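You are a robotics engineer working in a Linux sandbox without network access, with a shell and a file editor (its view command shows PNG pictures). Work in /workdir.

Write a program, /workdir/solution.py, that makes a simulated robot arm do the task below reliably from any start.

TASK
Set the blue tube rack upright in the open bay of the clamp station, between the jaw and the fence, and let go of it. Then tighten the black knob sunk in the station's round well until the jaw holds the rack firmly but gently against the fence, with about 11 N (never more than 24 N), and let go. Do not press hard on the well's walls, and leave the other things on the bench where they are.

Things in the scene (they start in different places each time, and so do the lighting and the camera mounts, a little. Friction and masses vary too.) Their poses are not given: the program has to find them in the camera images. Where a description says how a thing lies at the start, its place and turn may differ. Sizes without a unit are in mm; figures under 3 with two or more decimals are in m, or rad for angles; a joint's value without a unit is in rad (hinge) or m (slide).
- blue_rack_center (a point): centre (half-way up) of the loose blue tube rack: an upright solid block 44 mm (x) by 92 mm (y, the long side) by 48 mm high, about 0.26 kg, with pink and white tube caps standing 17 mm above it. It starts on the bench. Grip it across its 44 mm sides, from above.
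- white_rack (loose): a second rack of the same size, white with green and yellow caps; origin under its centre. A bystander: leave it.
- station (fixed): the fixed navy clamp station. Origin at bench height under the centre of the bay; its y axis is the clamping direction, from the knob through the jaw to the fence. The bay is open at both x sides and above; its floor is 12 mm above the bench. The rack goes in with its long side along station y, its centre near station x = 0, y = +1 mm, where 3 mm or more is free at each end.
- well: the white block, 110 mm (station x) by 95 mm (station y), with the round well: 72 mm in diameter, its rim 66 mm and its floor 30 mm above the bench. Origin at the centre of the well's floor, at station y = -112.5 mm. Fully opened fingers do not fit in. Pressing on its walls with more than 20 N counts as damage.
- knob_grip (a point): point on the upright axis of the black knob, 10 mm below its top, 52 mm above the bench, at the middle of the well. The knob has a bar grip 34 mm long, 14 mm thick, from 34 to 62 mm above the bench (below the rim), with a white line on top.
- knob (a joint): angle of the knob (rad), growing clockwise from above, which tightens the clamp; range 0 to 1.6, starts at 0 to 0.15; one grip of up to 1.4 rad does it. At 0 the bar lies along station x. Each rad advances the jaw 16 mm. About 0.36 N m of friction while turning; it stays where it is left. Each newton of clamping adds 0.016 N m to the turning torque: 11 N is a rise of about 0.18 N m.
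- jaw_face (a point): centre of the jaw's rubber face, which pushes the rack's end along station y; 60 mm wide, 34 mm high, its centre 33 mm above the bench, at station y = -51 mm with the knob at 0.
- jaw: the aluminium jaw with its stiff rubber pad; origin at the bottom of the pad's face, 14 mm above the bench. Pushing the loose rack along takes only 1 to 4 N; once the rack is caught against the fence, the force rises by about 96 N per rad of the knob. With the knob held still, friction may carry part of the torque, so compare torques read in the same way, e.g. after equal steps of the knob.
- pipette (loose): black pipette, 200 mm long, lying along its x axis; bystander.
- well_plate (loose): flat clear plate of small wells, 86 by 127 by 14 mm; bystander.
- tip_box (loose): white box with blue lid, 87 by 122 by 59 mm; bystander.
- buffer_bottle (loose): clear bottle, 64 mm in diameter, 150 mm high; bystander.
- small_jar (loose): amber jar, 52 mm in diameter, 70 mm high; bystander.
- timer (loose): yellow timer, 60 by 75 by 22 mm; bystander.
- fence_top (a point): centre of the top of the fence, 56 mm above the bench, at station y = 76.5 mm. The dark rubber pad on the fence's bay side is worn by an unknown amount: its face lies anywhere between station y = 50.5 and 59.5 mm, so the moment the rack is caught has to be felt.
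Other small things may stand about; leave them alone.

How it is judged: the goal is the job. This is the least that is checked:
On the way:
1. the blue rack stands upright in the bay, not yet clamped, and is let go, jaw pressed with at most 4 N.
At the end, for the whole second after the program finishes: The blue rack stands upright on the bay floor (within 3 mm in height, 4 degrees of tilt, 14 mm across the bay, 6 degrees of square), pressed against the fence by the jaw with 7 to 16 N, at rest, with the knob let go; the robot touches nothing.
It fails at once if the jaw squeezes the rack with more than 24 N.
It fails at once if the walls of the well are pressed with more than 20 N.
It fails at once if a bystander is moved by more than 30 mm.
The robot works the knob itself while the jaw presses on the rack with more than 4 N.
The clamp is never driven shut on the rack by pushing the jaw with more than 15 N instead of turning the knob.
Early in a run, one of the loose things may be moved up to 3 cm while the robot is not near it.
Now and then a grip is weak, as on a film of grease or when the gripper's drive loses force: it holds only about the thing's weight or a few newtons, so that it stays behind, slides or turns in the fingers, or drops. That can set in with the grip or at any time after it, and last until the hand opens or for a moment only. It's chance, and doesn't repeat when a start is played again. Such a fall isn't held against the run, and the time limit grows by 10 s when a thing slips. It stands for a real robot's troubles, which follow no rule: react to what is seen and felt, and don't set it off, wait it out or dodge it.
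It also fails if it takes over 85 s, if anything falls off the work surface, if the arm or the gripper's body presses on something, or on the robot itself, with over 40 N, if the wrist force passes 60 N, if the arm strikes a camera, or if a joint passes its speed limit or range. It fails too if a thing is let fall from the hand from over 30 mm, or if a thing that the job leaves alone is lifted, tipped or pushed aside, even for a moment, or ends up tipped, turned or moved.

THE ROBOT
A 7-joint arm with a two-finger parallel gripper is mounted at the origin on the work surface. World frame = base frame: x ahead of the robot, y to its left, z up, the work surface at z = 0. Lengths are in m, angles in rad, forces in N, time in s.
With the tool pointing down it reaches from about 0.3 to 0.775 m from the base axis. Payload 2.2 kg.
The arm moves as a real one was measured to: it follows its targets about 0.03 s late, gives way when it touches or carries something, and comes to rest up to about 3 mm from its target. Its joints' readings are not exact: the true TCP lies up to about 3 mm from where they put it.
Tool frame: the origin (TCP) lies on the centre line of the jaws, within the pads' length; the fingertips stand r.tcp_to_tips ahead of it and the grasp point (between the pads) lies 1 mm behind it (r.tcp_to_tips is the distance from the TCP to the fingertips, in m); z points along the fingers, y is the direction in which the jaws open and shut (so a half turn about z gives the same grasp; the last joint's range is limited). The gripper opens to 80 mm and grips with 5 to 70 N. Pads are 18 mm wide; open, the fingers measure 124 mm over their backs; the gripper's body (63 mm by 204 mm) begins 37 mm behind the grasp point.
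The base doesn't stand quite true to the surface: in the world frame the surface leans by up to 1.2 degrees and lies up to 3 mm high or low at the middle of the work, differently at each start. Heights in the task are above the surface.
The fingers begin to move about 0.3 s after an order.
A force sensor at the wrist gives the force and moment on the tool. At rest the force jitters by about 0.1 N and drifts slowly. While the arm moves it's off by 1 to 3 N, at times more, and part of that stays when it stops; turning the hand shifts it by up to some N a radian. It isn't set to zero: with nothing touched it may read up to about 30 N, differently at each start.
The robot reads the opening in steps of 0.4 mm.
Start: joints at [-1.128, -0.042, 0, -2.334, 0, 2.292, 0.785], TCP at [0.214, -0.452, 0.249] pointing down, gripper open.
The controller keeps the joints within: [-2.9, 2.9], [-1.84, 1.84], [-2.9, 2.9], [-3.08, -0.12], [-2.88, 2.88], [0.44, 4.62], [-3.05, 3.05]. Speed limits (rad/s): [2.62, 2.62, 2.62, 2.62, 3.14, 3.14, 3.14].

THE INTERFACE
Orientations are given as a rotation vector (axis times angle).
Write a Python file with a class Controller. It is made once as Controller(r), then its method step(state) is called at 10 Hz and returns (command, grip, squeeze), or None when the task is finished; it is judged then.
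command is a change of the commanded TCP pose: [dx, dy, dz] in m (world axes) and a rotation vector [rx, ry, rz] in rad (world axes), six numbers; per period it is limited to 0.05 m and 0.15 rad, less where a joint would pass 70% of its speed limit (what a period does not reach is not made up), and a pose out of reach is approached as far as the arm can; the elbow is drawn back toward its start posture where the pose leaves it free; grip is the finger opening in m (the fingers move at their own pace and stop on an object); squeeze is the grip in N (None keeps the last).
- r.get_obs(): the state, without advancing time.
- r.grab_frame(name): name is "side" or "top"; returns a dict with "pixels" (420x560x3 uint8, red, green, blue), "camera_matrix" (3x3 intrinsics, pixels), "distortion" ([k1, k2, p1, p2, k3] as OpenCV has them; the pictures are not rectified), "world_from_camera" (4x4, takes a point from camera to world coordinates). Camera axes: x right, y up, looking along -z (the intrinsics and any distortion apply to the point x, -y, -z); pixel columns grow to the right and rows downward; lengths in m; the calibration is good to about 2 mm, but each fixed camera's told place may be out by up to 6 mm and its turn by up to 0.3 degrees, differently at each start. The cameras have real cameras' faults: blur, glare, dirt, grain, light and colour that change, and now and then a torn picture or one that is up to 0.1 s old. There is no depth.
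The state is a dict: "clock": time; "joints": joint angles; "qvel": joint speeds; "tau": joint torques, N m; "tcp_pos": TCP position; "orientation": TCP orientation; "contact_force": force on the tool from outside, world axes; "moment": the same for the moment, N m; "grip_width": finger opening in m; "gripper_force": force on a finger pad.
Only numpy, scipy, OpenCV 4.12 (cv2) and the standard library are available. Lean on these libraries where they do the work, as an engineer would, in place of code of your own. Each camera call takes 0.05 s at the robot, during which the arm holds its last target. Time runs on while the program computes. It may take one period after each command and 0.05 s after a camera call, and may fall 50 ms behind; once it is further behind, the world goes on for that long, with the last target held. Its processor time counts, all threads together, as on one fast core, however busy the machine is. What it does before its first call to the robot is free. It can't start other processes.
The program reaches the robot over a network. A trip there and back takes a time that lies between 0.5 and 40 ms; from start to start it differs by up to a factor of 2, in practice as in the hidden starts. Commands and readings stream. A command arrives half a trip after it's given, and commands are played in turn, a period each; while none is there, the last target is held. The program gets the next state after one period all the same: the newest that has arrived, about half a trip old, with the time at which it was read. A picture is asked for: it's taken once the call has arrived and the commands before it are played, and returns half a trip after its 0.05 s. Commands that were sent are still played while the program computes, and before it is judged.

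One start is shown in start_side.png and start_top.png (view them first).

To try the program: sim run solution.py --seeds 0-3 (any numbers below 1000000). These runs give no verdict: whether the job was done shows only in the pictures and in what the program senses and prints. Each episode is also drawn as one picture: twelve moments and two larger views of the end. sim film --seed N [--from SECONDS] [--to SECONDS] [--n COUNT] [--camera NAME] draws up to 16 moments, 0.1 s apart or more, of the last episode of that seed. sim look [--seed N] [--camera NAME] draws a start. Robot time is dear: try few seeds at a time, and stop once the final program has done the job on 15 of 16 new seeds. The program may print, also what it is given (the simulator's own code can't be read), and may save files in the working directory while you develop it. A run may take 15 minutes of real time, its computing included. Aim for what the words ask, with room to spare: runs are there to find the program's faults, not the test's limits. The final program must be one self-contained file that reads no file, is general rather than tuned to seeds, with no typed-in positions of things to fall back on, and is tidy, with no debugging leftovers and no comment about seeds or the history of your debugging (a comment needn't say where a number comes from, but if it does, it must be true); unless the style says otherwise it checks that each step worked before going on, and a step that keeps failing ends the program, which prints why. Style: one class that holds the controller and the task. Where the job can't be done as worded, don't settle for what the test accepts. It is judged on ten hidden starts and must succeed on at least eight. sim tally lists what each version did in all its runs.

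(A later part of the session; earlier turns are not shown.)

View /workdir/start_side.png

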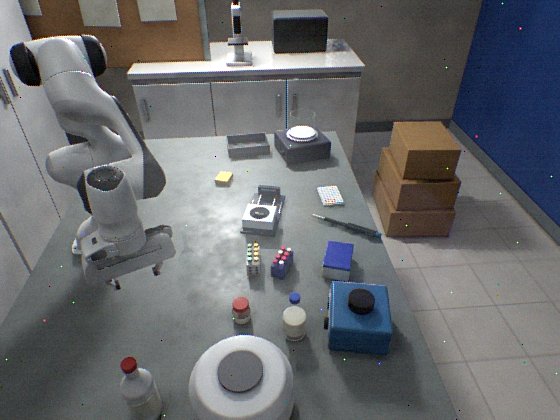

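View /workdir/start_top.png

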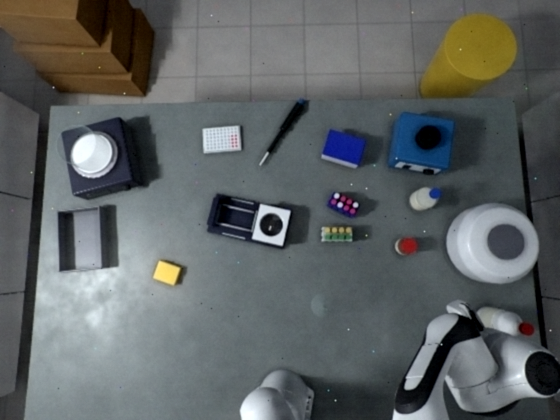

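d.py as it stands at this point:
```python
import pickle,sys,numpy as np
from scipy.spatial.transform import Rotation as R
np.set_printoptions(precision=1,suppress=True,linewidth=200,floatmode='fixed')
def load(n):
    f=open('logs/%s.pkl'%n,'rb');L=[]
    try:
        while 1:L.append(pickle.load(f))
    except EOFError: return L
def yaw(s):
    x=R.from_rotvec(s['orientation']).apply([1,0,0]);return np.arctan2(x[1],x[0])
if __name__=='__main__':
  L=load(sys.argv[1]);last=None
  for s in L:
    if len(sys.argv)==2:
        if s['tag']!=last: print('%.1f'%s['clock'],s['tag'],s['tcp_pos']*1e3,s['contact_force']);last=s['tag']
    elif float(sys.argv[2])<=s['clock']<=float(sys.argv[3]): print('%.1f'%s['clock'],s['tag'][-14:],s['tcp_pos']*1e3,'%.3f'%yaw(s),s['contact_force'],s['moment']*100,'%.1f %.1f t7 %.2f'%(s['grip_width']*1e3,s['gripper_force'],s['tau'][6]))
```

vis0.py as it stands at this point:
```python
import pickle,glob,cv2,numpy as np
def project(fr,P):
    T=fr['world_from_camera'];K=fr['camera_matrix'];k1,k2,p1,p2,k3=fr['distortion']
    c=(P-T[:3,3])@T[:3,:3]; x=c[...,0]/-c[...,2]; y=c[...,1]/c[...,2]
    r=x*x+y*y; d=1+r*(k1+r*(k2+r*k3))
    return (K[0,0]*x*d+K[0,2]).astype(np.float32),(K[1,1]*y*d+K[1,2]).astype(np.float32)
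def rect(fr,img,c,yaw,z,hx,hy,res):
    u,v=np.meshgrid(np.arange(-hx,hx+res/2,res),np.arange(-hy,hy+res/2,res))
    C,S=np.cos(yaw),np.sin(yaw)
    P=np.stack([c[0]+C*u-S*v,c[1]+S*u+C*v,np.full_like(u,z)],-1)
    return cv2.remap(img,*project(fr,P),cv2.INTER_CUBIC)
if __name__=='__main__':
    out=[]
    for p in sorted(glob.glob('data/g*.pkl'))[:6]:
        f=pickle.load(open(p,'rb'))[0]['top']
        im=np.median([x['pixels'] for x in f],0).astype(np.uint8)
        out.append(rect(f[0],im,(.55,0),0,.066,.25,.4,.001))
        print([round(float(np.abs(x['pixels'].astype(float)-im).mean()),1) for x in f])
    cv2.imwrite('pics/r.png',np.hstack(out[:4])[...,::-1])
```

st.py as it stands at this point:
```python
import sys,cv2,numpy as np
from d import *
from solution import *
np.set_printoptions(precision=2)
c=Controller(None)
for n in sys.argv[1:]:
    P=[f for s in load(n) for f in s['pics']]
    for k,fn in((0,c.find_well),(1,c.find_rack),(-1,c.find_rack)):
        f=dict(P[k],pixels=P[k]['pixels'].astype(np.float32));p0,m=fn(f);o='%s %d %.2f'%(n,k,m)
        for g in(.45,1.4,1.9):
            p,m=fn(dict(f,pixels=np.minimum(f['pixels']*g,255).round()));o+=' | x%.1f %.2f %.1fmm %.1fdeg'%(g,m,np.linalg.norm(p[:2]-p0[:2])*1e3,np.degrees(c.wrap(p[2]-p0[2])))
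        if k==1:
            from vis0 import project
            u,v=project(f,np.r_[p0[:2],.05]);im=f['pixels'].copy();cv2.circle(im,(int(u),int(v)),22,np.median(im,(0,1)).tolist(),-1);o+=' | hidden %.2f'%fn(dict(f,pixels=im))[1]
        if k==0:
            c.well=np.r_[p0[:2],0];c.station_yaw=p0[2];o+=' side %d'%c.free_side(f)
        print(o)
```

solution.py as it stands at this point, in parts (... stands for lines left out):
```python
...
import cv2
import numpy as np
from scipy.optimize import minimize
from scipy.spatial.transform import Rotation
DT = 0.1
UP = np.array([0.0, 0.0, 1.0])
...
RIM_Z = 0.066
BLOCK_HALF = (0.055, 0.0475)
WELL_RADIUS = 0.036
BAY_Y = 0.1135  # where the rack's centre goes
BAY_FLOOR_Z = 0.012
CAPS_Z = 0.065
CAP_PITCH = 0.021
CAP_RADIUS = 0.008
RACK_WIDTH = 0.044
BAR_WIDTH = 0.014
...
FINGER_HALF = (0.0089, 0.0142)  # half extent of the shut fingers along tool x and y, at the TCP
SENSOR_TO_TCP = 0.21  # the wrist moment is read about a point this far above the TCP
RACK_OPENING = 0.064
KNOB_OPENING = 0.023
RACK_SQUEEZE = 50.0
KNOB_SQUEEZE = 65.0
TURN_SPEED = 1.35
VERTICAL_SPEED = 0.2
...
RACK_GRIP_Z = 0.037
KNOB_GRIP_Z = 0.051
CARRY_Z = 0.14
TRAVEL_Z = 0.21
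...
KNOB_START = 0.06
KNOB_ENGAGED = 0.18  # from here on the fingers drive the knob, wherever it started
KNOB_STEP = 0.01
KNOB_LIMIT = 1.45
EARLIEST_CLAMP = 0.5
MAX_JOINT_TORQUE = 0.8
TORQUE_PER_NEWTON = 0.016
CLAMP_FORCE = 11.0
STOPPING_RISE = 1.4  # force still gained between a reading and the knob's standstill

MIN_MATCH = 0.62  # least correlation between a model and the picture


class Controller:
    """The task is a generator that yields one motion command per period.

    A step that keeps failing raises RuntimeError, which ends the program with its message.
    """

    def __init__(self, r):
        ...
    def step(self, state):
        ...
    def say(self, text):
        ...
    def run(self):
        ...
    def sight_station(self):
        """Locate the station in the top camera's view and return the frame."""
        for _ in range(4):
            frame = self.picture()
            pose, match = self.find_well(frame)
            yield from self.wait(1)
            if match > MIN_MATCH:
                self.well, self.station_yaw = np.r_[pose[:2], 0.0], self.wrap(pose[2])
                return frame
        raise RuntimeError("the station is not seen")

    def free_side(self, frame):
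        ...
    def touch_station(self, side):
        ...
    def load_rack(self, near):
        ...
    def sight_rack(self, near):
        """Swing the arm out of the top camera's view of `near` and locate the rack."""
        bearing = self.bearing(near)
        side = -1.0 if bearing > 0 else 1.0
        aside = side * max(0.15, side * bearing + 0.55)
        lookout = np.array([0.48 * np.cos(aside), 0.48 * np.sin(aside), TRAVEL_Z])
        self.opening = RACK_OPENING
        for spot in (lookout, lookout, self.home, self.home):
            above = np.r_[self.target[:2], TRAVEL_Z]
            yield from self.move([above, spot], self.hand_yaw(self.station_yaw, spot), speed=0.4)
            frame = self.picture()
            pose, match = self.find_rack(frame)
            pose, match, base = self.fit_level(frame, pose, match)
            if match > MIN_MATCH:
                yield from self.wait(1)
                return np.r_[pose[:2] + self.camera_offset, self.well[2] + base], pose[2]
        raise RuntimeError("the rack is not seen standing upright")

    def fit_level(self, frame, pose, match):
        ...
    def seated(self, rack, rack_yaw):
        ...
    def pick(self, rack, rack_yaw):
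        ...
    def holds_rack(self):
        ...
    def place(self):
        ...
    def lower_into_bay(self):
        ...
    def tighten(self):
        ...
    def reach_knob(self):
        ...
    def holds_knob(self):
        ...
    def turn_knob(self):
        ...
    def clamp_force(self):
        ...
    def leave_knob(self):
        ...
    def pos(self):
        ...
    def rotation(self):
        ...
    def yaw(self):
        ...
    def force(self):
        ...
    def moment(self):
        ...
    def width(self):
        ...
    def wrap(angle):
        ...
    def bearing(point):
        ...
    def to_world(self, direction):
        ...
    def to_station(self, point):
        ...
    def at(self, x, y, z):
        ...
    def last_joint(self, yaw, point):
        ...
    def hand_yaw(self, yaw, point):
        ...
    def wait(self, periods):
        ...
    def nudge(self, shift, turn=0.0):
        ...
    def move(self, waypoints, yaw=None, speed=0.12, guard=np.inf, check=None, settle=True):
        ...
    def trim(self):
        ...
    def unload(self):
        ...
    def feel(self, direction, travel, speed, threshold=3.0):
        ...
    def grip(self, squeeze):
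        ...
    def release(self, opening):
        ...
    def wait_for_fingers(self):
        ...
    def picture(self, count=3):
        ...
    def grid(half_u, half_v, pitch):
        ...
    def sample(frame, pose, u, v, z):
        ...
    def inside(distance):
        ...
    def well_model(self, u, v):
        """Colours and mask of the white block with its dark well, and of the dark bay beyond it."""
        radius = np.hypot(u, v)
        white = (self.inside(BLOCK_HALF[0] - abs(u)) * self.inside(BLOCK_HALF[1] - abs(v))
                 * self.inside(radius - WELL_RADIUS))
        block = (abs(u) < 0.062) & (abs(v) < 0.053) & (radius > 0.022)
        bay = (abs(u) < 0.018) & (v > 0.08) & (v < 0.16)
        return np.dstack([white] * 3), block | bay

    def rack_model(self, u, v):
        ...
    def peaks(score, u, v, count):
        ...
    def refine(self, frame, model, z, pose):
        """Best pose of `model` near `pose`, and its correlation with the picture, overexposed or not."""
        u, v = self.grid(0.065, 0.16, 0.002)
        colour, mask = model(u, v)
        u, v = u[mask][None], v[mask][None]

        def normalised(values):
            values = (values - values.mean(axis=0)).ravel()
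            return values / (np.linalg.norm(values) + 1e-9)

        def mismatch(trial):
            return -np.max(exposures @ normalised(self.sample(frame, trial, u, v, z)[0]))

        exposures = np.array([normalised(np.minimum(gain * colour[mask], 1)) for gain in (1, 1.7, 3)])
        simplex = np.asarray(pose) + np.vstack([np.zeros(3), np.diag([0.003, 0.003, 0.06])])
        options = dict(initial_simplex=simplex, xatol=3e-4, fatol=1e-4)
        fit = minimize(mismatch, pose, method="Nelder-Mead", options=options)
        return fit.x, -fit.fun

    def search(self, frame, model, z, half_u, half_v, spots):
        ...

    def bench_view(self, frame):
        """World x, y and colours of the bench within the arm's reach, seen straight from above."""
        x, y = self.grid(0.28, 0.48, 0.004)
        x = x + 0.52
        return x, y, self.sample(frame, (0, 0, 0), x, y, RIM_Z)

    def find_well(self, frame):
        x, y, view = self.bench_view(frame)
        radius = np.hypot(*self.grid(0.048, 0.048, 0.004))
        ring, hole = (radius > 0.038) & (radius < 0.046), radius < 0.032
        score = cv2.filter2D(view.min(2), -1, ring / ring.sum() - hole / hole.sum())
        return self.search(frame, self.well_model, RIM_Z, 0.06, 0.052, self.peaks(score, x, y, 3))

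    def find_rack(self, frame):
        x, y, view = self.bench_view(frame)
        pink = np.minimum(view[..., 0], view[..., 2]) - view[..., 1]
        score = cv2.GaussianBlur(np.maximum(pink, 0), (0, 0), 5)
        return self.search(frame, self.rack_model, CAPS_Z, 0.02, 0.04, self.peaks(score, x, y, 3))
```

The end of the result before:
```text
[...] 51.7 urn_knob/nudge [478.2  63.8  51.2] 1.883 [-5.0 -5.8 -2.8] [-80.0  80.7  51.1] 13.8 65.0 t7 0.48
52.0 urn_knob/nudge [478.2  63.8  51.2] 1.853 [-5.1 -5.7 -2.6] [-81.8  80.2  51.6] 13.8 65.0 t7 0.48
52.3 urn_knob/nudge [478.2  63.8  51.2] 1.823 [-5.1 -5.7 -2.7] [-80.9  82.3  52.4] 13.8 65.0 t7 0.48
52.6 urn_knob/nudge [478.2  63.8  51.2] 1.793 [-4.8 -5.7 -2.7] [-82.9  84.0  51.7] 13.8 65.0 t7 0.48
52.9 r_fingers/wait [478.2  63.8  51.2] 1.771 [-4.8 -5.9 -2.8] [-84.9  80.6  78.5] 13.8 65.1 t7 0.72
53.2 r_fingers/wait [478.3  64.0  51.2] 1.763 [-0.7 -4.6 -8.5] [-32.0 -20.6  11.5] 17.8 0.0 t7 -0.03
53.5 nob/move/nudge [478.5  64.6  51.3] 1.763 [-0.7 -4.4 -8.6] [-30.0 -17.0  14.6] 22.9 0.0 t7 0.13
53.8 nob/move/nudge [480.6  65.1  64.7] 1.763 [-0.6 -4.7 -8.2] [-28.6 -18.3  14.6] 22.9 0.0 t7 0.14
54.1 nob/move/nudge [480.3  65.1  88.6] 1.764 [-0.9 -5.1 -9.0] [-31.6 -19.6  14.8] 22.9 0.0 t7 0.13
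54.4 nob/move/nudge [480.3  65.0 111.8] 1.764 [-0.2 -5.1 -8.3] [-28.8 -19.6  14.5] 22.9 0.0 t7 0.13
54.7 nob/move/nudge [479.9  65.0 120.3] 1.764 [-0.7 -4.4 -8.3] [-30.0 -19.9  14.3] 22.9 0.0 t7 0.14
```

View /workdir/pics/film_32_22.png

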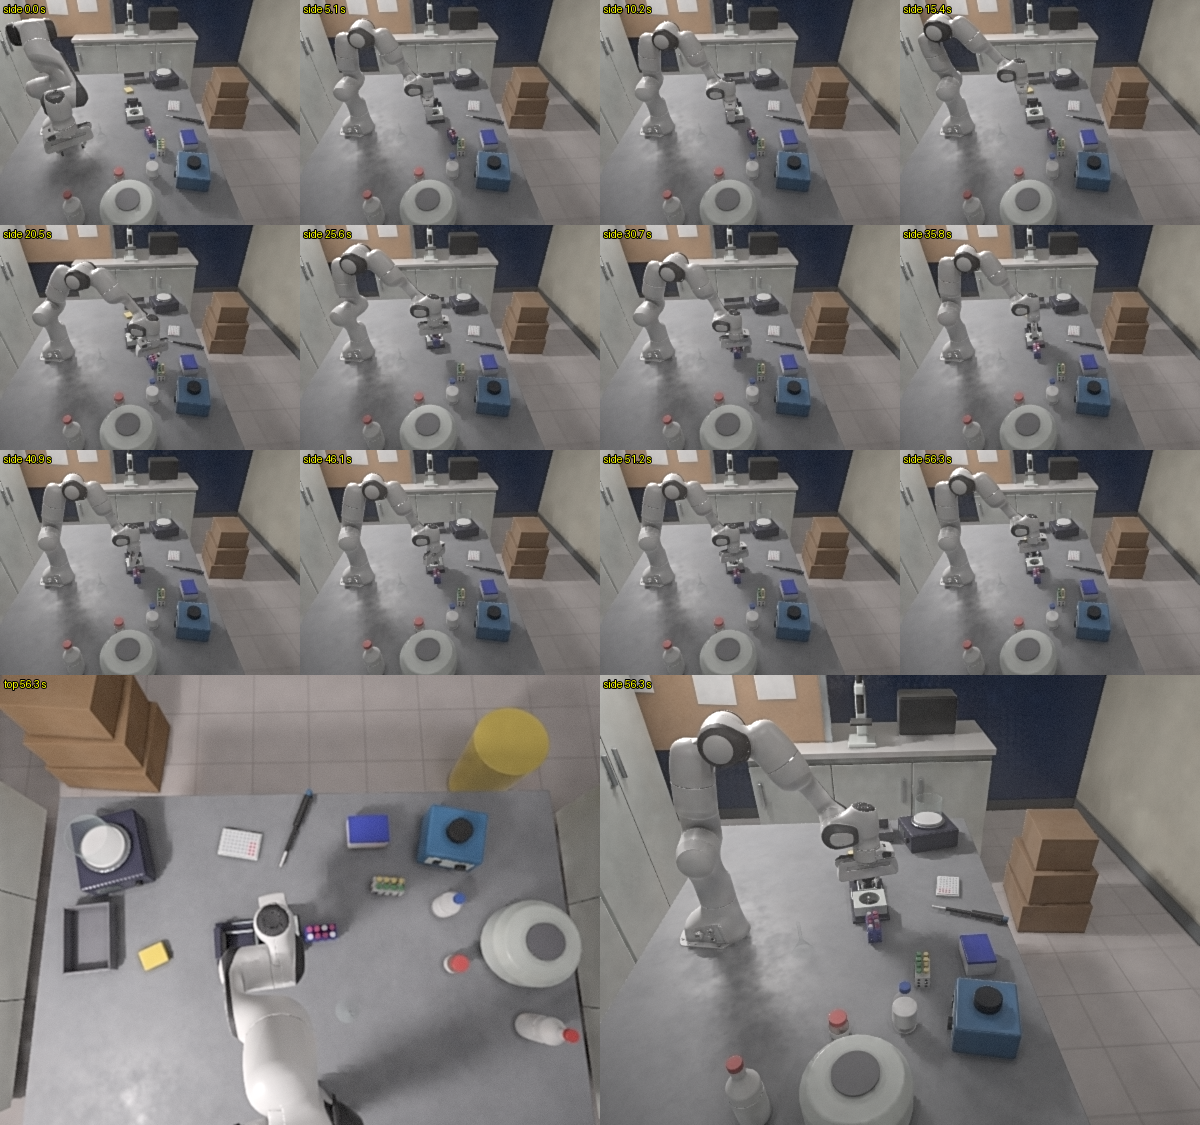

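```bash
cd /workdir; cat > dirn.py <<'E'
import sys,cv2,numpy as np,pickle
from d import *
from solution import *
c=Controller(None);ims=[];D=[]
for n in "27241_6705 27241_6706 27395_8543 27395_8544 27395_8547 27590_12458 27591_12455 27591_12461 27591_12459 27655_14234 27657_14237 27658_14240 27664_14551 29188_26794 29188_26796 29188_26798 29189_26800".split():
    f=[f for s in load(n) for f in s['pics']][0];f=dict(f,pixels=f['pixels'].astype(np.float32))
    p,m=c.find_well(f)
    if np.cos(p[2])<0: p[2]+=np.pi
    D.append((f,p))
    ims.append(c.sample(f,p,*c.grid(.08,.22,.001),.012))
pickle.dump(D,open('data/dir.pk','wb'))
ims.append(np.mean(ims,0));print(np.round(ims[-1][220+85:220+140].mean((0,2))[::2]))
ims=[255*(i.clip(0,255)/255)**.6 for i in ims]
cv2.imwrite('pics/r.png',np.vstack([np.hstack(ims[:9]),np.hstack(ims[9:])])[...,::-1].astype(np.uint8))
E
python3 dirn.py
```

View /workdir/pics/r.png

```text
[134.0 130.0 125.0 120.0 113.0 104.0  91.0  73.0  61.0  73.0 104.0 132.0 126.0  92.0  57.0  38.0  34.0  34.0  34.0  33.0  29.0  26.0  30.0  50.0  85.0 117.0 129.0 111.0  75.0  44.0  30.0  30.0  34.0
  36.0  37.0  38.0  39.0  40.0  41.0  41.0  41.0  41.0  41.0  40.0  39.0  37.0  35.0  33.0  32.0  30.0  26.0  23.0  25.0  41.0  73.0 109.0 129.0 122.0  90.0  55.0  35.0  31.0  35.0  37.0  38.0  38.0
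  48.0  72.0 105.0 129.0 124.0  98.0  82.0  87.0 103.0 118.0 127.0 132.0 136.0 138.0 140.0]
```

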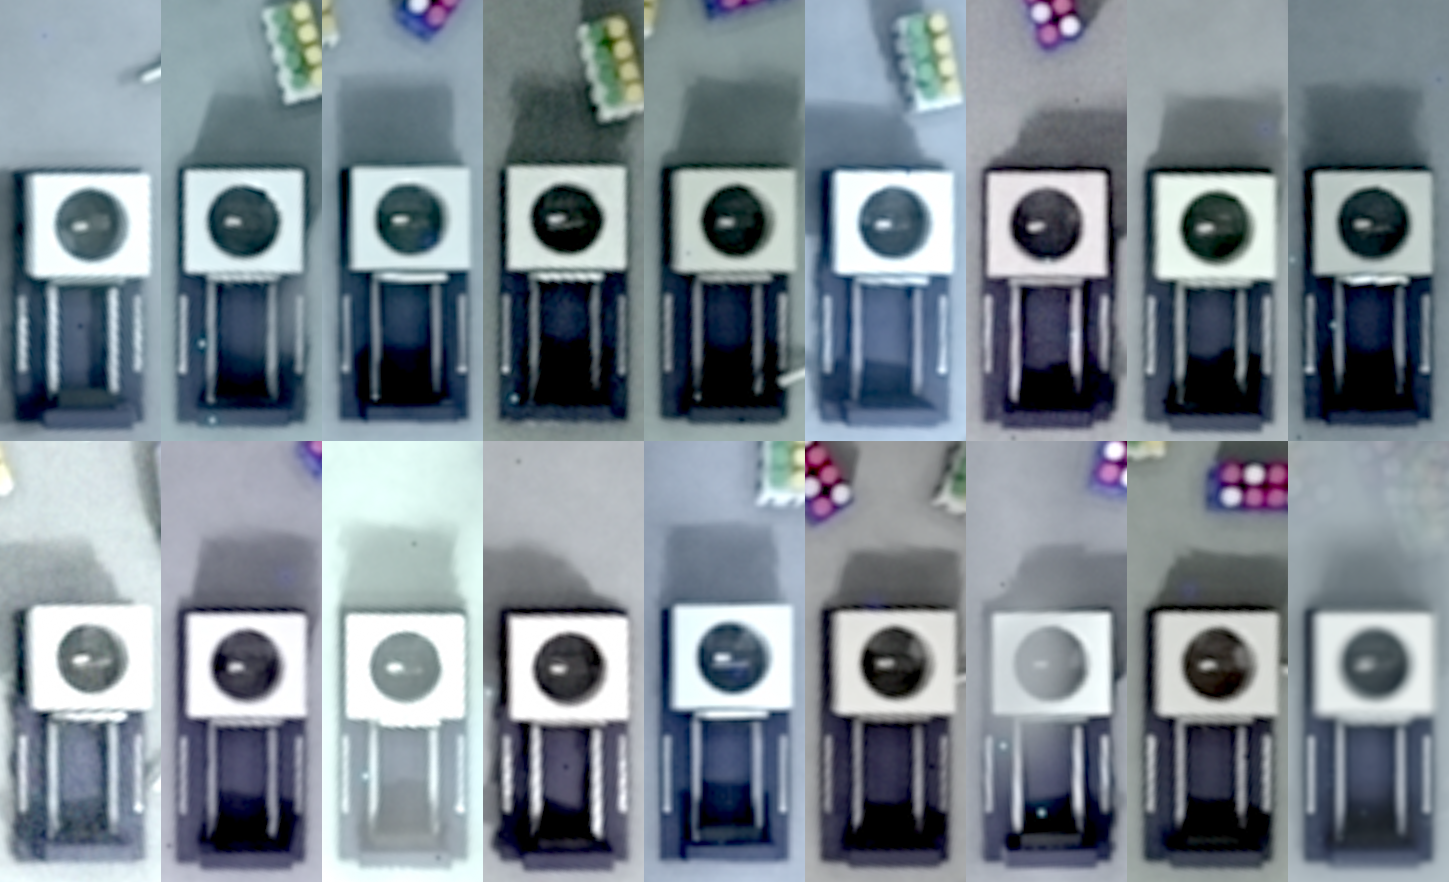

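```bash
cd /workdir; python3 - <<'E'
s=open('solution.py').read()
def rep(a,b):
    global s
    assert a in s,a
    s=s.replace(a,b)
rep('''"""Colours and mask of the white block with its dark well, and of the dark bay beyond it."""''','''"""Colours and mask of the white block with its dark well, leaving out the knob."""''')
rep('''        block = (abs(u) < 0.062) & (abs(v) < 0.053) & (radius > 0.022)
        bay = (abs(u) < 0.018) & (v > 0.08) & (v < 0.16)
        return np.dstack([white] * 3), block | bay
''','''        return np.dstack([white] * 3), (abs(u) < 0.062) & (abs(v) < 0.053) & (radius > 0.022)
''')
rep('''        u, v = self.grid(0.065, 0.16, 0.002)
        colour, mask = model(u, v)
        u, v = u[mask][None], v[mask][None]

        def normalised(values):
            values = (values - values.mean(axis=0)).ravel()
''','''        u, v = self.grid(0.064, 0.064, 0.002)
        colour, mask = model(u, v)
        veil = np.linalg.qr(np.column_stack([np.ones(mask.sum()), u[mask], v[mask]]))[0]  # even or sloping glare
        u, v = u[mask][None], v[mask][None]

        def normalised(values):
            values = (values - veil @ (veil.T @ values)).ravel()
''')
rep('''    def find_well(self, frame):
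''','''    def bay_match(self, frame, pose):
        """How well the bay's rails and edge markings, four bright lines, show beyond the well at `pose`."""
        u, v = self.grid(0.068, 0.028, 0.002)
        seen = np.median(self.sample(frame, pose, u, v + BAY_Y, BAY_FLOOR_Z).mean(axis=2), axis=0)
        lines = sum(self.inside(0.003 - abs(abs(u[0]) - x)) for x in BAY_LINES_X)
        ridges = [2 * profile[3:-3] - profile[:-6] - profile[6:] for profile in (seen, lines)]
        return ridges[0] @ ridges[1] / (np.linalg.norm(ridges[0]) * np.linalg.norm(ridges[1]) + 1e-9)

    def find_well(self, frame):
        """The well's pose, turned so that its y axis points to the bay, and how well it matches."""
''')
rep('''        return self.search(frame, self.well_model, RIM_Z, 0.06, 0.052, self.peaks(score, x, y, 3))
''','''        pose, match = self.search(frame, self.well_model, RIM_Z, 0.06, 0.052, self.peaks(score, x, y, 5))
        pose = max((pose, pose + (0, 0, np.pi)), key=lambda trial: self.bay_match(frame, trial))
        return pose, match if self.bay_match(frame, pose) > MIN_BAY_MATCH else 0.0
''')
rep('''    def find_rack(self, frame):
''','''    def find_rack(self, frame):
        """The pose of the rack's caps, taking it to stand on the bench, and how well it matches."""
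''')
rep("CAPS_Z = ","BAY_LINES_X = (0.03, 0.057)\nCAPS_Z = ")
rep("and the picture\n","and the picture\nMIN_BAY_MATCH = 0.4\n")
open('solution.py','w').write(s)
E
cat > st2.py <<'E'
import pickle,time,numpy as np,cv2
from solution import *
from vis0 import project
c=Controller(None);rng=np.random.default_rng(0)
Y,X=np.mgrid[:420,:560]
def glare(f,p,a):
    u,v=project(f,np.r_[p[:2],.06]);u+=rng.normal()*12;v+=rng.normal()*12
    g=(a*np.exp(-((X-u)**2+(Y-v)**2)/2/24**2))[...,None]
    return dict(f,pixels=(f['pixels']*(1-g)+255*g+rng.normal(size=(420,560,3))*2).round().clip(0,255).astype(np.float32))
for f,p0 in pickle.load(open('data/dir.pk','rb')):
    t=time.process_time();p,m=c.find_well(f);t=time.process_time()-t
    o='well %.2f d%.1f %.1fdeg bay %.2f/%.2f t%.1f'%(m,np.linalg.norm(p[:2]-p0[:2])*1e3,np.degrees(c.wrap(p[2]-p0[2])),c.bay_match(f,p),c.bay_match(f,p+(0,0,np.pi)),t)
    for g in (glare(f,p,.75),dict(f,pixels=np.minimum(f['pixels']*1.5,255))):
        q,m=c.find_well(g);o+=' | %.2f d%.1f %.1f'%(m,np.linalg.norm(q[:2]-p[:2])*1e3,np.degrees(c.wrap(q[2]-p[2])))
    p,m=c.find_rack(f);o+=' || rack %.2f'%m
    for a in(.6,.8):
        q,m=c.find_rack(glare(f,p,a));o+=' | %.2f d%.1f %.1f'%(m,np.linalg.norm(q[:2]-p[:2])*1e3,np.degrees(c.wrap(q[2]-p[2])))
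    u,v=project(f,np.r_[p[:2],.05]);im=f['pixels'].copy();cv2.circle(im,(int(u),int(v)),22,np.median(im,(0,1)).tolist(),-1);o+=' | hidden %.2f'%c.find_rack(dict(f,pixels=im))[1]
    print(o)
E
python3 st2.py
```

```text
well 0.96 d0.0 -0.2deg bay 0.68/0.14 t1.5 | 0.95 d0.3 0.0 | 0.89 d0.5 0.1 || rack 0.92 | 0.92 d0.2 0.0 | 0.90 d0.1 0.1 | hidden 0.37
well 0.96 d0.1 0.1deg bay 0.93/-0.40 t1.0 | 0.93 d0.1 -0.2 | 0.95 d0.1 0.0 || rack 0.91 | 0.90 d0.2 -0.2 | 0.87 d0.2 -0.3 | hidden 0.32
well 0.00 d0.2 -0.1deg bay 0.27/0.15 t1.0 | 0.00 d0.1 -0.2 | 0.00 d0.2 0.0 || rack 0.91 | 0.91 d0.1 0.1 | 0.90 d0.0 0.0 | hidden 0.41
well 0.97 d0.1 0.0deg bay 0.84/-0.20 t0.9 | 0.91 d0.5 -0.1 | 0.96 d0.0 -0.1 || rack 0.86 | 0.86 d0.2 0.2 | 0.82 d0.3 0.1 | hidden 0.36
well 0.94 d0.1 -0.0deg bay 0.61/-0.19 t1.1 | 0.92 d0.8 -0.2 | 0.93 d0.1 -0.1 || rack 0.91 | 0.91 d0.1 -0.1 | 0.86 d0.2 -0.3 | hidden 0.28
well 0.95 d0.2 -0.0deg bay 0.78/0.29 t1.1 | 0.93 d0.1 -0.1 | 0.89 d0.5 0.2 || rack 0.92 | 0.91 d0.1 0.1 | 0.89 d0.2 0.2 | hidden 0.32
well 0.97 d0.1 0.0deg bay 0.90/-0.30 t1.1 | 0.92 d0.2 -0.1 | 0.96 d0.1 -0.1 || rack 0.92 | 0.92 d0.1 -0.0 | 0.88 d0.3 -0.0 | hidden 0.33
well 0.95 d0.0 -0.0deg bay 0.48/0.16 t1.0 | 0.93 d0.1 0.1 | 0.93 d0.2 -0.0 || rack 0.91 | 0.90 d0.0 -0.2 | 0.87 d0.2 -0.3 | hidden 0.37
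well 0.93 d0.2 0.0deg bay 0.93/-0.21 t0.9 | 0.93 d0.1 0.1 | 0.94 d0.3 0.1 || rack 0.92 | 0.91 d0.1 0.1 | 0.86 d0.2 0.1 | hidden 0.32
well 0.90 d0.1 -0.4deg bay 0.78/-0.08 t1.0 | 0.43 d436.0 141.1 | 0.00 d1.8 0.2 || rack 0.90 | 0.89 d0.1 0.0 | 0.88 d0.1 -0.1 | hidden 0.38
well 0.97 d0.1 -0.0deg bay 0.94/-0.00 t1.0 | 0.93 d0.3 -0.2 | 0.93 d0.2 0.2 || rack 0.91 | 0.91 d0.0 0.1 | 0.87 d0.3 -0.2 | hidden 0.31
well 0.94 d0.2 0.1deg bay 0.83/0.32 t0.9 | 0.91 d0.4 0.2 | 0.85 d0.5 0.2 || rack 0.89 | 0.89 d0.1 0.0 | 0.86 d0.3 -0.3 | hidden 0.31
well 0.96 d0.0 -0.1deg bay 0.60/0.37 t0.9 | 0.96 d0.4 0.1 | 0.92 d0.1 0.1 || rack 0.90 | 0.90 d0.2 0.1 | 0.87 d0.1 -0.1 | hidden 0.39
well 0.93 d0.2 0.1deg bay 0.64/0.14 t0.9 | 0.91 d0.5 -0.0 | 0.86 d0.5 0.1 || rack 0.91 | 0.91 d0.1 -0.0 | 0.89 d0.3 -0.2 | hidden 0.40
well 0.95 d0.0 -0.1deg bay 0.66/-0.03 t0.9 | 0.92 d0.7 0.2 | 0.94 d0.3 -0.0 || rack 0.91 | 0.91 d0.1 0.0 | 0.88 d0.2 -0.2 | hidden 0.33
well 0.92 d0.3 -0.1deg bay 0.82/0.06 t1.0 | 0.00 d360.4 -13.5 | 0.91 d0.3 -0.3 || rack 0.92 | 0.91 d0.2 0.0 | 0.90 d0.2 -0.1 | hidden 0.40
well 0.95 d0.0 0.1deg bay 0.45/-0.05 t1.0 | 0.92 d0.4 -0.2 | 0.94 d0.0 0.1 || rack 0.93 | 0.92 d0.0 -0.1 | 0.89 d0.2 0.0 | hidden 0.37
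```

```bash
cd /workdir; python3 - <<'E'
s=open('solution.py').read()
def rep(a,b):
    global s
    assert a in s,a
    s=s.replace(a,b)
a=s.index("    def bay_match");b=s.index("    def find_rack")
s=s[:a]+'''    def bay_contrast(self, frame, pose):
        """Grey levels by which three of the bay's four bright lines stand out beyond the well at `pose`."""
        u, v = self.grid(0.07, 0.028, 0.001)
        profile = np.median(self.sample(frame, pose, u, v + BAY_Y, BAY_FLOOR_Z).mean(axis=2), axis=0)
        ridge = profile[6:-6] - np.maximum(profile[:-12], profile[12:])
        return sorted(ridge[abs(u[0, 6:-6] - x) < 0.005].max() for x in BAY_LINES_X)[1]

    def find_well(self, frame):
        """The well's pose, turned so that its y axis points to the bay, and how well it matches."""
        x, y, view = self.bench_view(frame)
        hole = (np.hypot(*self.grid(0.04, 0.04, 0.004)) > WELL_RADIUS).astype(np.float32)
        score = np.pad(cv2.matchTemplate(view.min(axis=2), hole, cv2.TM_CCOEFF_NORMED), len(hole) // 2)
        pose, match = self.search(frame, self.well_model, RIM_Z, 0.06, 0.052, self.peaks(score, x, y, 5))
        return max((pose, pose + (0, 0, np.pi)), key=lambda trial: self.bay_contrast(frame, trial)), match

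'''+s[b:]
rep("BAY_LINES_X = (0.03, 0.057)","BAY_LINES_X = (-0.057, -0.03, 0.03, 0.057)  # the bay's edge markings and rails")
rep("MIN_BAY_MATCH = 0.4","MIN_BAY_CONTRAST = 6.0")
rep('''            if match > MIN_MATCH:
                self.well''','''            if match > MIN_MATCH and self.bay_contrast(frame, pose) > MIN_BAY_CONTRAST:
                self.well''')
open('solution.py','w').write(s)
t=open('st2.py').read().replace('bay_match','bay_contrast')
t=t.replace("q,m=c.find_well(g);o+=","q,m=c.find_well(g);o+=' [%.0f/%.0f]'%(c.bay_contrast(g,q),c.bay_contrast(g,q+(0,0,np.pi)));o+=")
t=t[:t.index("    p,m=c.find_rack(f)")]+"    print(o)\n"
open('st2.py','w').write(t)
E
python3 st2.py
```

```text
well 0.96 d0.0 -0.2deg bay 120.14/-0.31 t1.0 [91/-0] | 0.95 d0.3 0.0 [156/-0] | 0.89 d0.5 0.1
well 0.96 d0.1 0.1deg bay 58.77/0.32 t0.9 [39/-3] | 0.92 d0.2 -0.2 [88/0] | 0.95 d0.1 0.0
well 0.95 d0.2 -0.1deg bay 48.33/-1.89 t1.2 [41/-0] | 0.94 d0.7 -0.2 [72/-3] | 0.92 d0.2 0.0
well 0.97 d0.1 0.0deg bay 56.37/-2.56 t0.9 [45/-5] | 0.93 d0.1 -0.2 [83/-4] | 0.96 d0.0 -0.1
well 0.94 d0.1 -0.0deg bay 55.72/-1.24 t0.9 [45/-0] | 0.91 d0.4 0.1 [84/-2] | 0.93 d0.1 -0.1
well 0.95 d0.2 -0.0deg bay 64.77/-0.37 t0.9 [35/-0] | 0.91 d0.3 0.1 [98/-0] | 0.89 d0.5 0.2
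well 0.97 d0.1 0.0deg bay 95.63/0.22 t0.9 [94/1] | 0.96 d0.1 0.0 [139/0] | 0.96 d0.1 -0.1
well 0.95 d0.0 -0.0deg bay 69.44/-0.66 t0.9 [42/0] | 0.94 d0.4 -0.0 [105/-1] | 0.93 d0.2 -0.0
well 0.93 d0.2 0.0deg bay 64.02/-2.66 t1.0 [36/-2] | 0.90 d0.3 0.2 [97/-4] | 0.94 d0.3 0.1
well 0.90 d0.0 -0.4deg bay 103.98/1.03 t0.9 [78/0] | 0.90 d0.3 0.1 [103/0] | 0.79 d1.9 0.2
well 0.97 d0.1 -0.0deg bay 55.87/-1.20 t1.0 [34/-0] | 0.94 d0.3 0.0 [82/-2] | 0.93 d0.2 0.2
well 0.94 d0.2 0.1deg bay 54.69/-6.30 t1.0 [40/-4] | 0.91 d0.4 0.3 [18/-2] | 0.85 d0.5 0.2
well 0.96 d0.0 -0.1deg bay 135.65/0.37 t1.0 [95/1] | 0.95 d0.2 0.1 [168/1] | 0.92 d0.1 0.2
well 0.93 d0.2 0.1deg bay 76.00/-3.24 t0.9 [45/-1] | 0.92 d0.5 -0.0 [111/-5] | 0.86 d0.5 0.1
well 0.95 d0.0 -0.1deg bay 52.23/0.43 t0.9 [50/-1] | 0.92 d0.5 -0.1 [80/0] | 0.94 d0.2 0.1
well 0.92 d0.3 -0.1deg bay 93.59/0.23 t0.9 [94/-2] | 0.95 d0.2 -0.4 [144/0] | 0.91 d0.2 -0.2
well 0.95 d0.1 0.1deg bay 83.29/-1.25 t0.9 [71/-1] | 0.92 d0.4 -0.1 [125/-2] | 0.94 d0.1 -0.0
```

```bash
cd /workdir; awk 'length>120' solution.py; python3 -m pyflakes solution.py 2>/dev/null; sim run solution.py --seeds 22,100-106 | grep -v drawn; sim tally | tail -2
```

```text
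seed 22: ran (49.21 s, 1.0 s of it while the program computed)
  peaks (forces smoothed over 0.04 s; joint_speed as a share of its limit): {'wrist_N': 10.1, 'joint_speed': 0.33}
  printed:
    [ 14.2 s] station touched, [ 1.8  4.1 -1.7] mm from where it was seen
    [ 29.0 s] rack set down in the bay
    [ 33.1 s] rack seen at x 2 mm, y 1 mm, 0.1 deg from its place
    [ 47.9 s] clamped with 11.1 N at a knob angle of 0.83 rad
    [ 47.9 s] done
seed 100: ran (50.68 s, 0.98 s of it while the program computed)
  peaks (forces smoothed over 0.04 s; joint_speed as a share of its limit): {'wrist_N': 9.4, 'joint_speed': 0.49}
  printed:
    [ 13.4 s] station touched, [ 4.  10.  -1.4] mm from where it was seen
    [ 28.0 s] rack set down in the bay
    [ 32.0 s] rack seen at x 3 mm, y -1 mm, 0.3 deg from its place
    [ 49.4 s] clamped with 11.3 N at a knob angle of 1.04 rad
    [ 49.4 s] done
seed 101: ran (74.03 s, 1.54 s of it while the program computed)
  peaks (forces smoothed over 0.04 s; joint_speed as a share of its limit): {'wrist_N': 6.65, 'joint_speed': 0.65}
  printed:
    [ 13.7 s] station touched, [1.5 2.3 0.2] mm from where it was seen
    [ 22.0 s] the rack slipped out of the fingers
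    [ 26.0 s] rack seen at x -159 mm, y -396 mm, 56.7 deg from its place
    [ 32.0 s] the rack slipped out of the fingers
    [ 36.2 s] rack seen at x -158 mm, y -396 mm, 56.6 deg from its place
    [ 48.9 s] rack set down in the bay
    [ 52.9 s] rack seen at x 0 mm, y 2 mm, -0.1 deg from its place
    [ 72.7 s] clamped with 11.1 N at a knob angle of 1.26 rad
    [ 72.7 s] done
seed 102: ran (53.93 s, 0.95 s of it while the program computed)
  peaks (forces smoothed over 0.04 s; joint_speed as a share of its limit): {'wrist_N': 5.28, 'joint_speed': 0.46}
  printed:
    [ 15.4 s] station touched, [-5.3 -2.4  0.3] mm from where it was seen
    [ 29.7 s] rack set down in the bay
    [ 33.6 s] rack seen at x 1 mm, y 1 mm, -0.1 deg from its place
    [ 52.6 s] clamped with 11.0 N at a knob angle of 1.22 rad
    [ 52.6 s] done
seed 103: ran (51.77 s, 0.75 s of it while the program computed)
  peaks (forces smoothed over 0.04 s; joint_speed as a share of its limit): {'wrist_N': 9.67, 'joint_speed': 0.58}
  printed:
    [ 15.3 s] station touched, [ 0.3 -7.4 -2.1] mm from where it was seen
    [ 31.1 s] rack set down in the bay
    [ 35.0 s] rack seen at x 1 mm, y 4 mm, 0.3 deg from its place
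    [ 50.5 s] clamped with 11.0 N at a knob angle of 0.87 rad
    [ 50.5 s] done
seed 104: ran (48.26 s, 0.62 s of it while the program computed)
  peaks (forces smoothed over 0.04 s; joint_speed as a share of its limit): {'wrist_N': 9.82, 'joint_speed': 0.51}
  printed:
    [ 14.0 s] station touched, [5.4 0.4 0.4] mm from where it was seen
    [ 28.0 s] rack set down in the bay
    [ 31.9 s] rack seen at x 1 mm, y -1 mm, -0.2 deg from its place
    [ 46.9 s] clamped with 11.1 N at a knob angle of 0.83 rad
    [ 46.9 s] done
seed 105: ran (52.07 s, 1.29 s of it while the program computed)
  peaks (forces smoothed over 0.04 s; joint_speed as a share of its limit): {'wrist_N': 8.2, 'joint_speed': 0.61}
  printed:
    [ 16.0 s] station touched, [-7.4 -5.7  1.6] mm from where it was seen
    [ 30.7 s] rack set down in the bay
    [ 34.6 s] rack seen at x 2 mm, y 3 mm, -0.7 deg from its place
    [ 50.7 s] clamped with 11.4 N at a knob angle of 0.92 rad
    [ 50.7 s] done
seed 106: ran (49.66 s, 0.73 s of it while the program computed)
  peaks (forces smoothed over 0.04 s; joint_speed as a share of its limit): {'wrist_N': 9.71, 'joint_speed': 0.51}
  printed:
    [ 14.1 s] station touched, [0.1 6.5 0.3] mm from where it was seen
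    [ 28.7 s] rack set down in the bay
    [ 32.5 s] rack seen at x 0 mm, y 1 mm, 0.3 deg from its place
    [ 48.3 s] clamped with 11.9 N at a knob angle of 0.91 rad
    [ 48.3 s] done
8 run
version 11, dev.py: 4 runs, on seeds 20-23; peak wrist force 10 N, highest fall 0 mm, largest shift of a thing to be left alone 0 mm
version 12, solution.py as it stands: 8 runs, on seeds 22,100-106; peak wrist force 10 N, highest fall 0 mm, largest shift of a thing to be left alone 0 mm
```

```bash
cd /workdir; sim run solution.py --seeds 107-115 | grep -v drawn; sim tally | tail -1; python3 - <<'E'
import glob,cv2,numpy as np,os
ims=[]
for s in range(100,116):
    p=max(glob.glob(f'pics/film_*_{s}.png'),key=os.path.getmtime);im=cv2.imread(p)
    c=np.hstack([im[830:1030,170:430],im[830:1030,770:1000]]).copy();cv2.putText(c,str(s),(3,15),0,.6,(0,255,255),2);ims.append(c)
cv2.imwrite('pics/ends.png',np.vstack([np.hstack(ims[i:i+4]) for i in range(0,16,4)]))
E
```

View /workdir/pics/ends.png

```text
seed 107: ran (51.86 s, 1.04 s of it while the program computed)
  peaks (forces smoothed over 0.04 s; joint_speed as a share of its limit): {'wrist_N': 9.07, 'joint_speed': 0.44}
  printed:
    [ 13.9 s] station touched, [ 0.1  8.8 -1.2] mm from where it was seen
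    [ 28.4 s] rack set down in the bay
    [ 32.4 s] rack seen at x 1 mm, y -2 mm, -0.1 deg from its place
    [ 50.5 s] clamped with 11.5 N at a knob angle of 1.15 rad
    [ 50.5 s] done
seed 108: ran (52.55 s, 1.02 s of it while the program computed)
  peaks (forces smoothed over 0.04 s; joint_speed as a share of its limit): {'wrist_N': 8.32, 'joint_speed': 0.43}
  printed:
    [ 13.4 s] station touched, [0.1 5.8 2.1] mm from where it was seen
    [ 27.8 s] rack set down in the bay
    [ 31.7 s] rack seen at x 1 mm, y 2 mm, -0.3 deg from its place
    [ 51.2 s] clamped with 11.1 N at a knob angle of 1.30 rad
    [ 51.2 s] done
seed 109: ran (51.51 s, 1.01 s of it while the program computed)
  peaks (forces smoothed over 0.04 s; joint_speed as a share of its limit): {'wrist_N': 6.95, 'joint_speed': 0.62}
  printed:
    [ 12.8 s] station touched, [ 2.4 11.6  3.2] mm from where it was seen
    [ 27.5 s] rack set down in the bay
    [ 31.5 s] rack seen at x 0 mm, y 1 mm, 0.3 deg from its place
    [ 50.2 s] clamped with 11.1 N at a knob angle of 1.16 rad
    [ 50.2 s] done
seed 110: ran (49.76 s, 1.08 s of it while the program computed)
  peaks (forces smoothed over 0.04 s; joint_speed as a share of its limit): {'wrist_N': 8.82, 'joint_speed': 0.64}
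  printed:
    [ 13.5 s] station touched, [12.7  2.5  1.6] mm from where it was seen
    [ 27.8 s] rack set down in the bay
    [ 31.8 s] rack seen at x 1 mm, y -3 mm, -0.1 deg from its place
    [ 48.4 s] clamped with 11.5 N at a knob angle of 0.98 rad
    [ 48.4 s] done
seed 111: ran (48.93 s, 1.01 s of it while the program computed)
  peaks (forces smoothed over 0.04 s; joint_speed as a share of its limit): {'wrist_N': 10.74, 'joint_speed': 0.32}
  printed:
    [ 13.8 s] station touched, [-1.4  9.5  1.2] mm from where it was seen
    [ 27.6 s] rack set down in the bay
    [ 31.6 s] rack seen at x 1 mm, y 3 mm, -0.4 deg from its place
    [ 47.6 s] clamped with 11.5 N at a knob angle of 0.94 rad
    [ 47.6 s] done
seed 112: ran (53.24 s, 1.0 s of it while the program computed)
  peaks (forces smoothed over 0.04 s; joint_speed as a share of its limit): {'wrist_N': 10.29, 'joint_speed': 0.45}
  printed:
    [ 14.5 s] station touched, [ 0.4 -3.3 -4. ] mm from where it was seen
    [ 28.8 s] rack set down in the bay
    [ 32.7 s] rack seen at x 1 mm, y 1 mm, -0.2 deg from its place
    [ 51.9 s] clamped with 11.3 N at a knob angle of 1.26 rad
    [ 51.9 s] done
seed 113: ran (49.92 s, 0.99 s of it while the program computed)
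  peaks (forces smoothed over 0.04 s; joint_speed as a share of its limit): {'wrist_N': 10.09, 'joint_speed': 0.38}
  printed:
    [ 14.0 s] station touched, [-5.6 -0.6  2.2] mm from where it was seen
    [ 29.3 s] rack set down in the bay
    [ 33.2 s] rack seen at x 2 mm, y -0 mm, -0.4 deg from its place
    [ 48.6 s] clamped with 11.3 N at a knob angle of 0.90 rad
    [ 48.6 s] done
seed 114: ran (51.02 s, 1.29 s of it while the program computed)
  peaks (forces smoothed over 0.04 s; joint_speed as a share of its limit): {'wrist_N': 8.61, 'joint_speed': 0.49}
  printed:
    [ 13.9 s] station touched, [ 4.   9.3 -1.6] mm from where it was seen
    [ 29.7 s] rack set down in the bay
    [ 33.7 s] rack seen at x -0 mm, y 2 mm, -0.0 deg from its place
    [ 49.7 s] clamped with 11.4 N at a knob angle of 0.92 rad
    [ 49.7 s] done
seed 115: ran (53.42 s, 0.97 s of it while the program computed)
  peaks (forces smoothed over 0.04 s; joint_speed as a share of its limit): {'wrist_N': 7.49, 'joint_speed': 0.74}
  printed:
    [ 15.0 s] station touched, [ 1.4  1.8 -3. ] mm from where it was seen
    [ 31.0 s] rack set down in the bay
    [ 35.0 s] rack seen at x 1 mm, y 1 mm, -0.3 deg from its place
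    [ 52.1 s] clamped with 11.1 N at a knob angle of 0.99 rad
    [ 52.1 s] done
9 run
version 12, solution.py as it stands: 17 runs, on seeds 22,100-115; peak wrist force 11 N, highest fall 0 mm, largest shift of a thing to be left alone 0 mm
```

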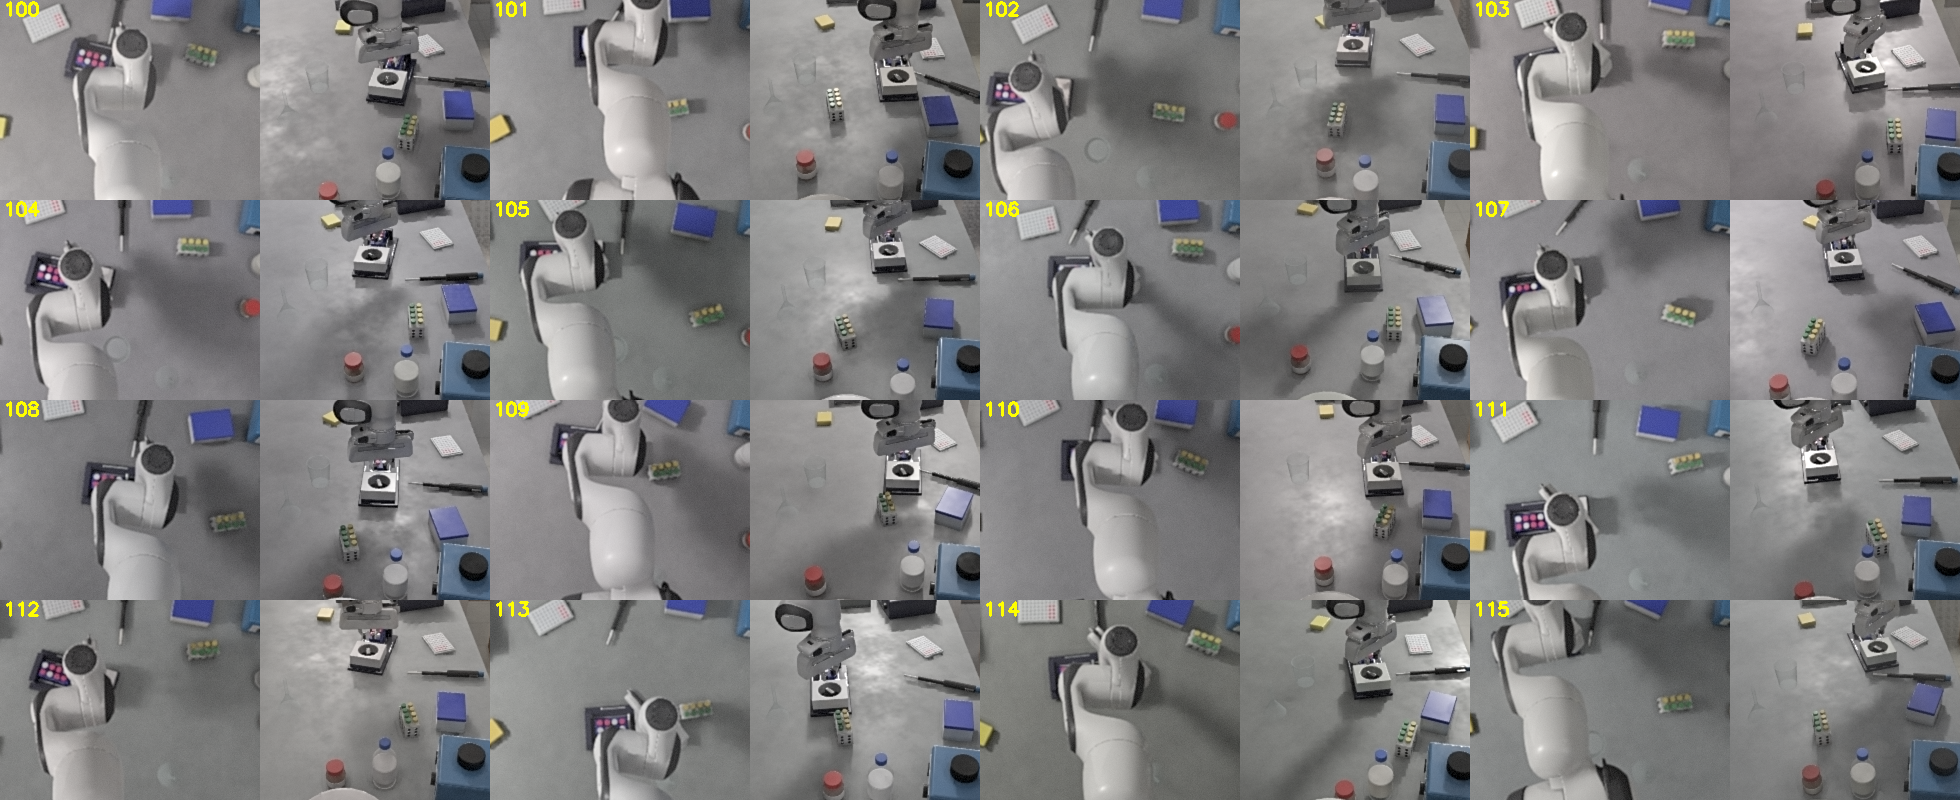

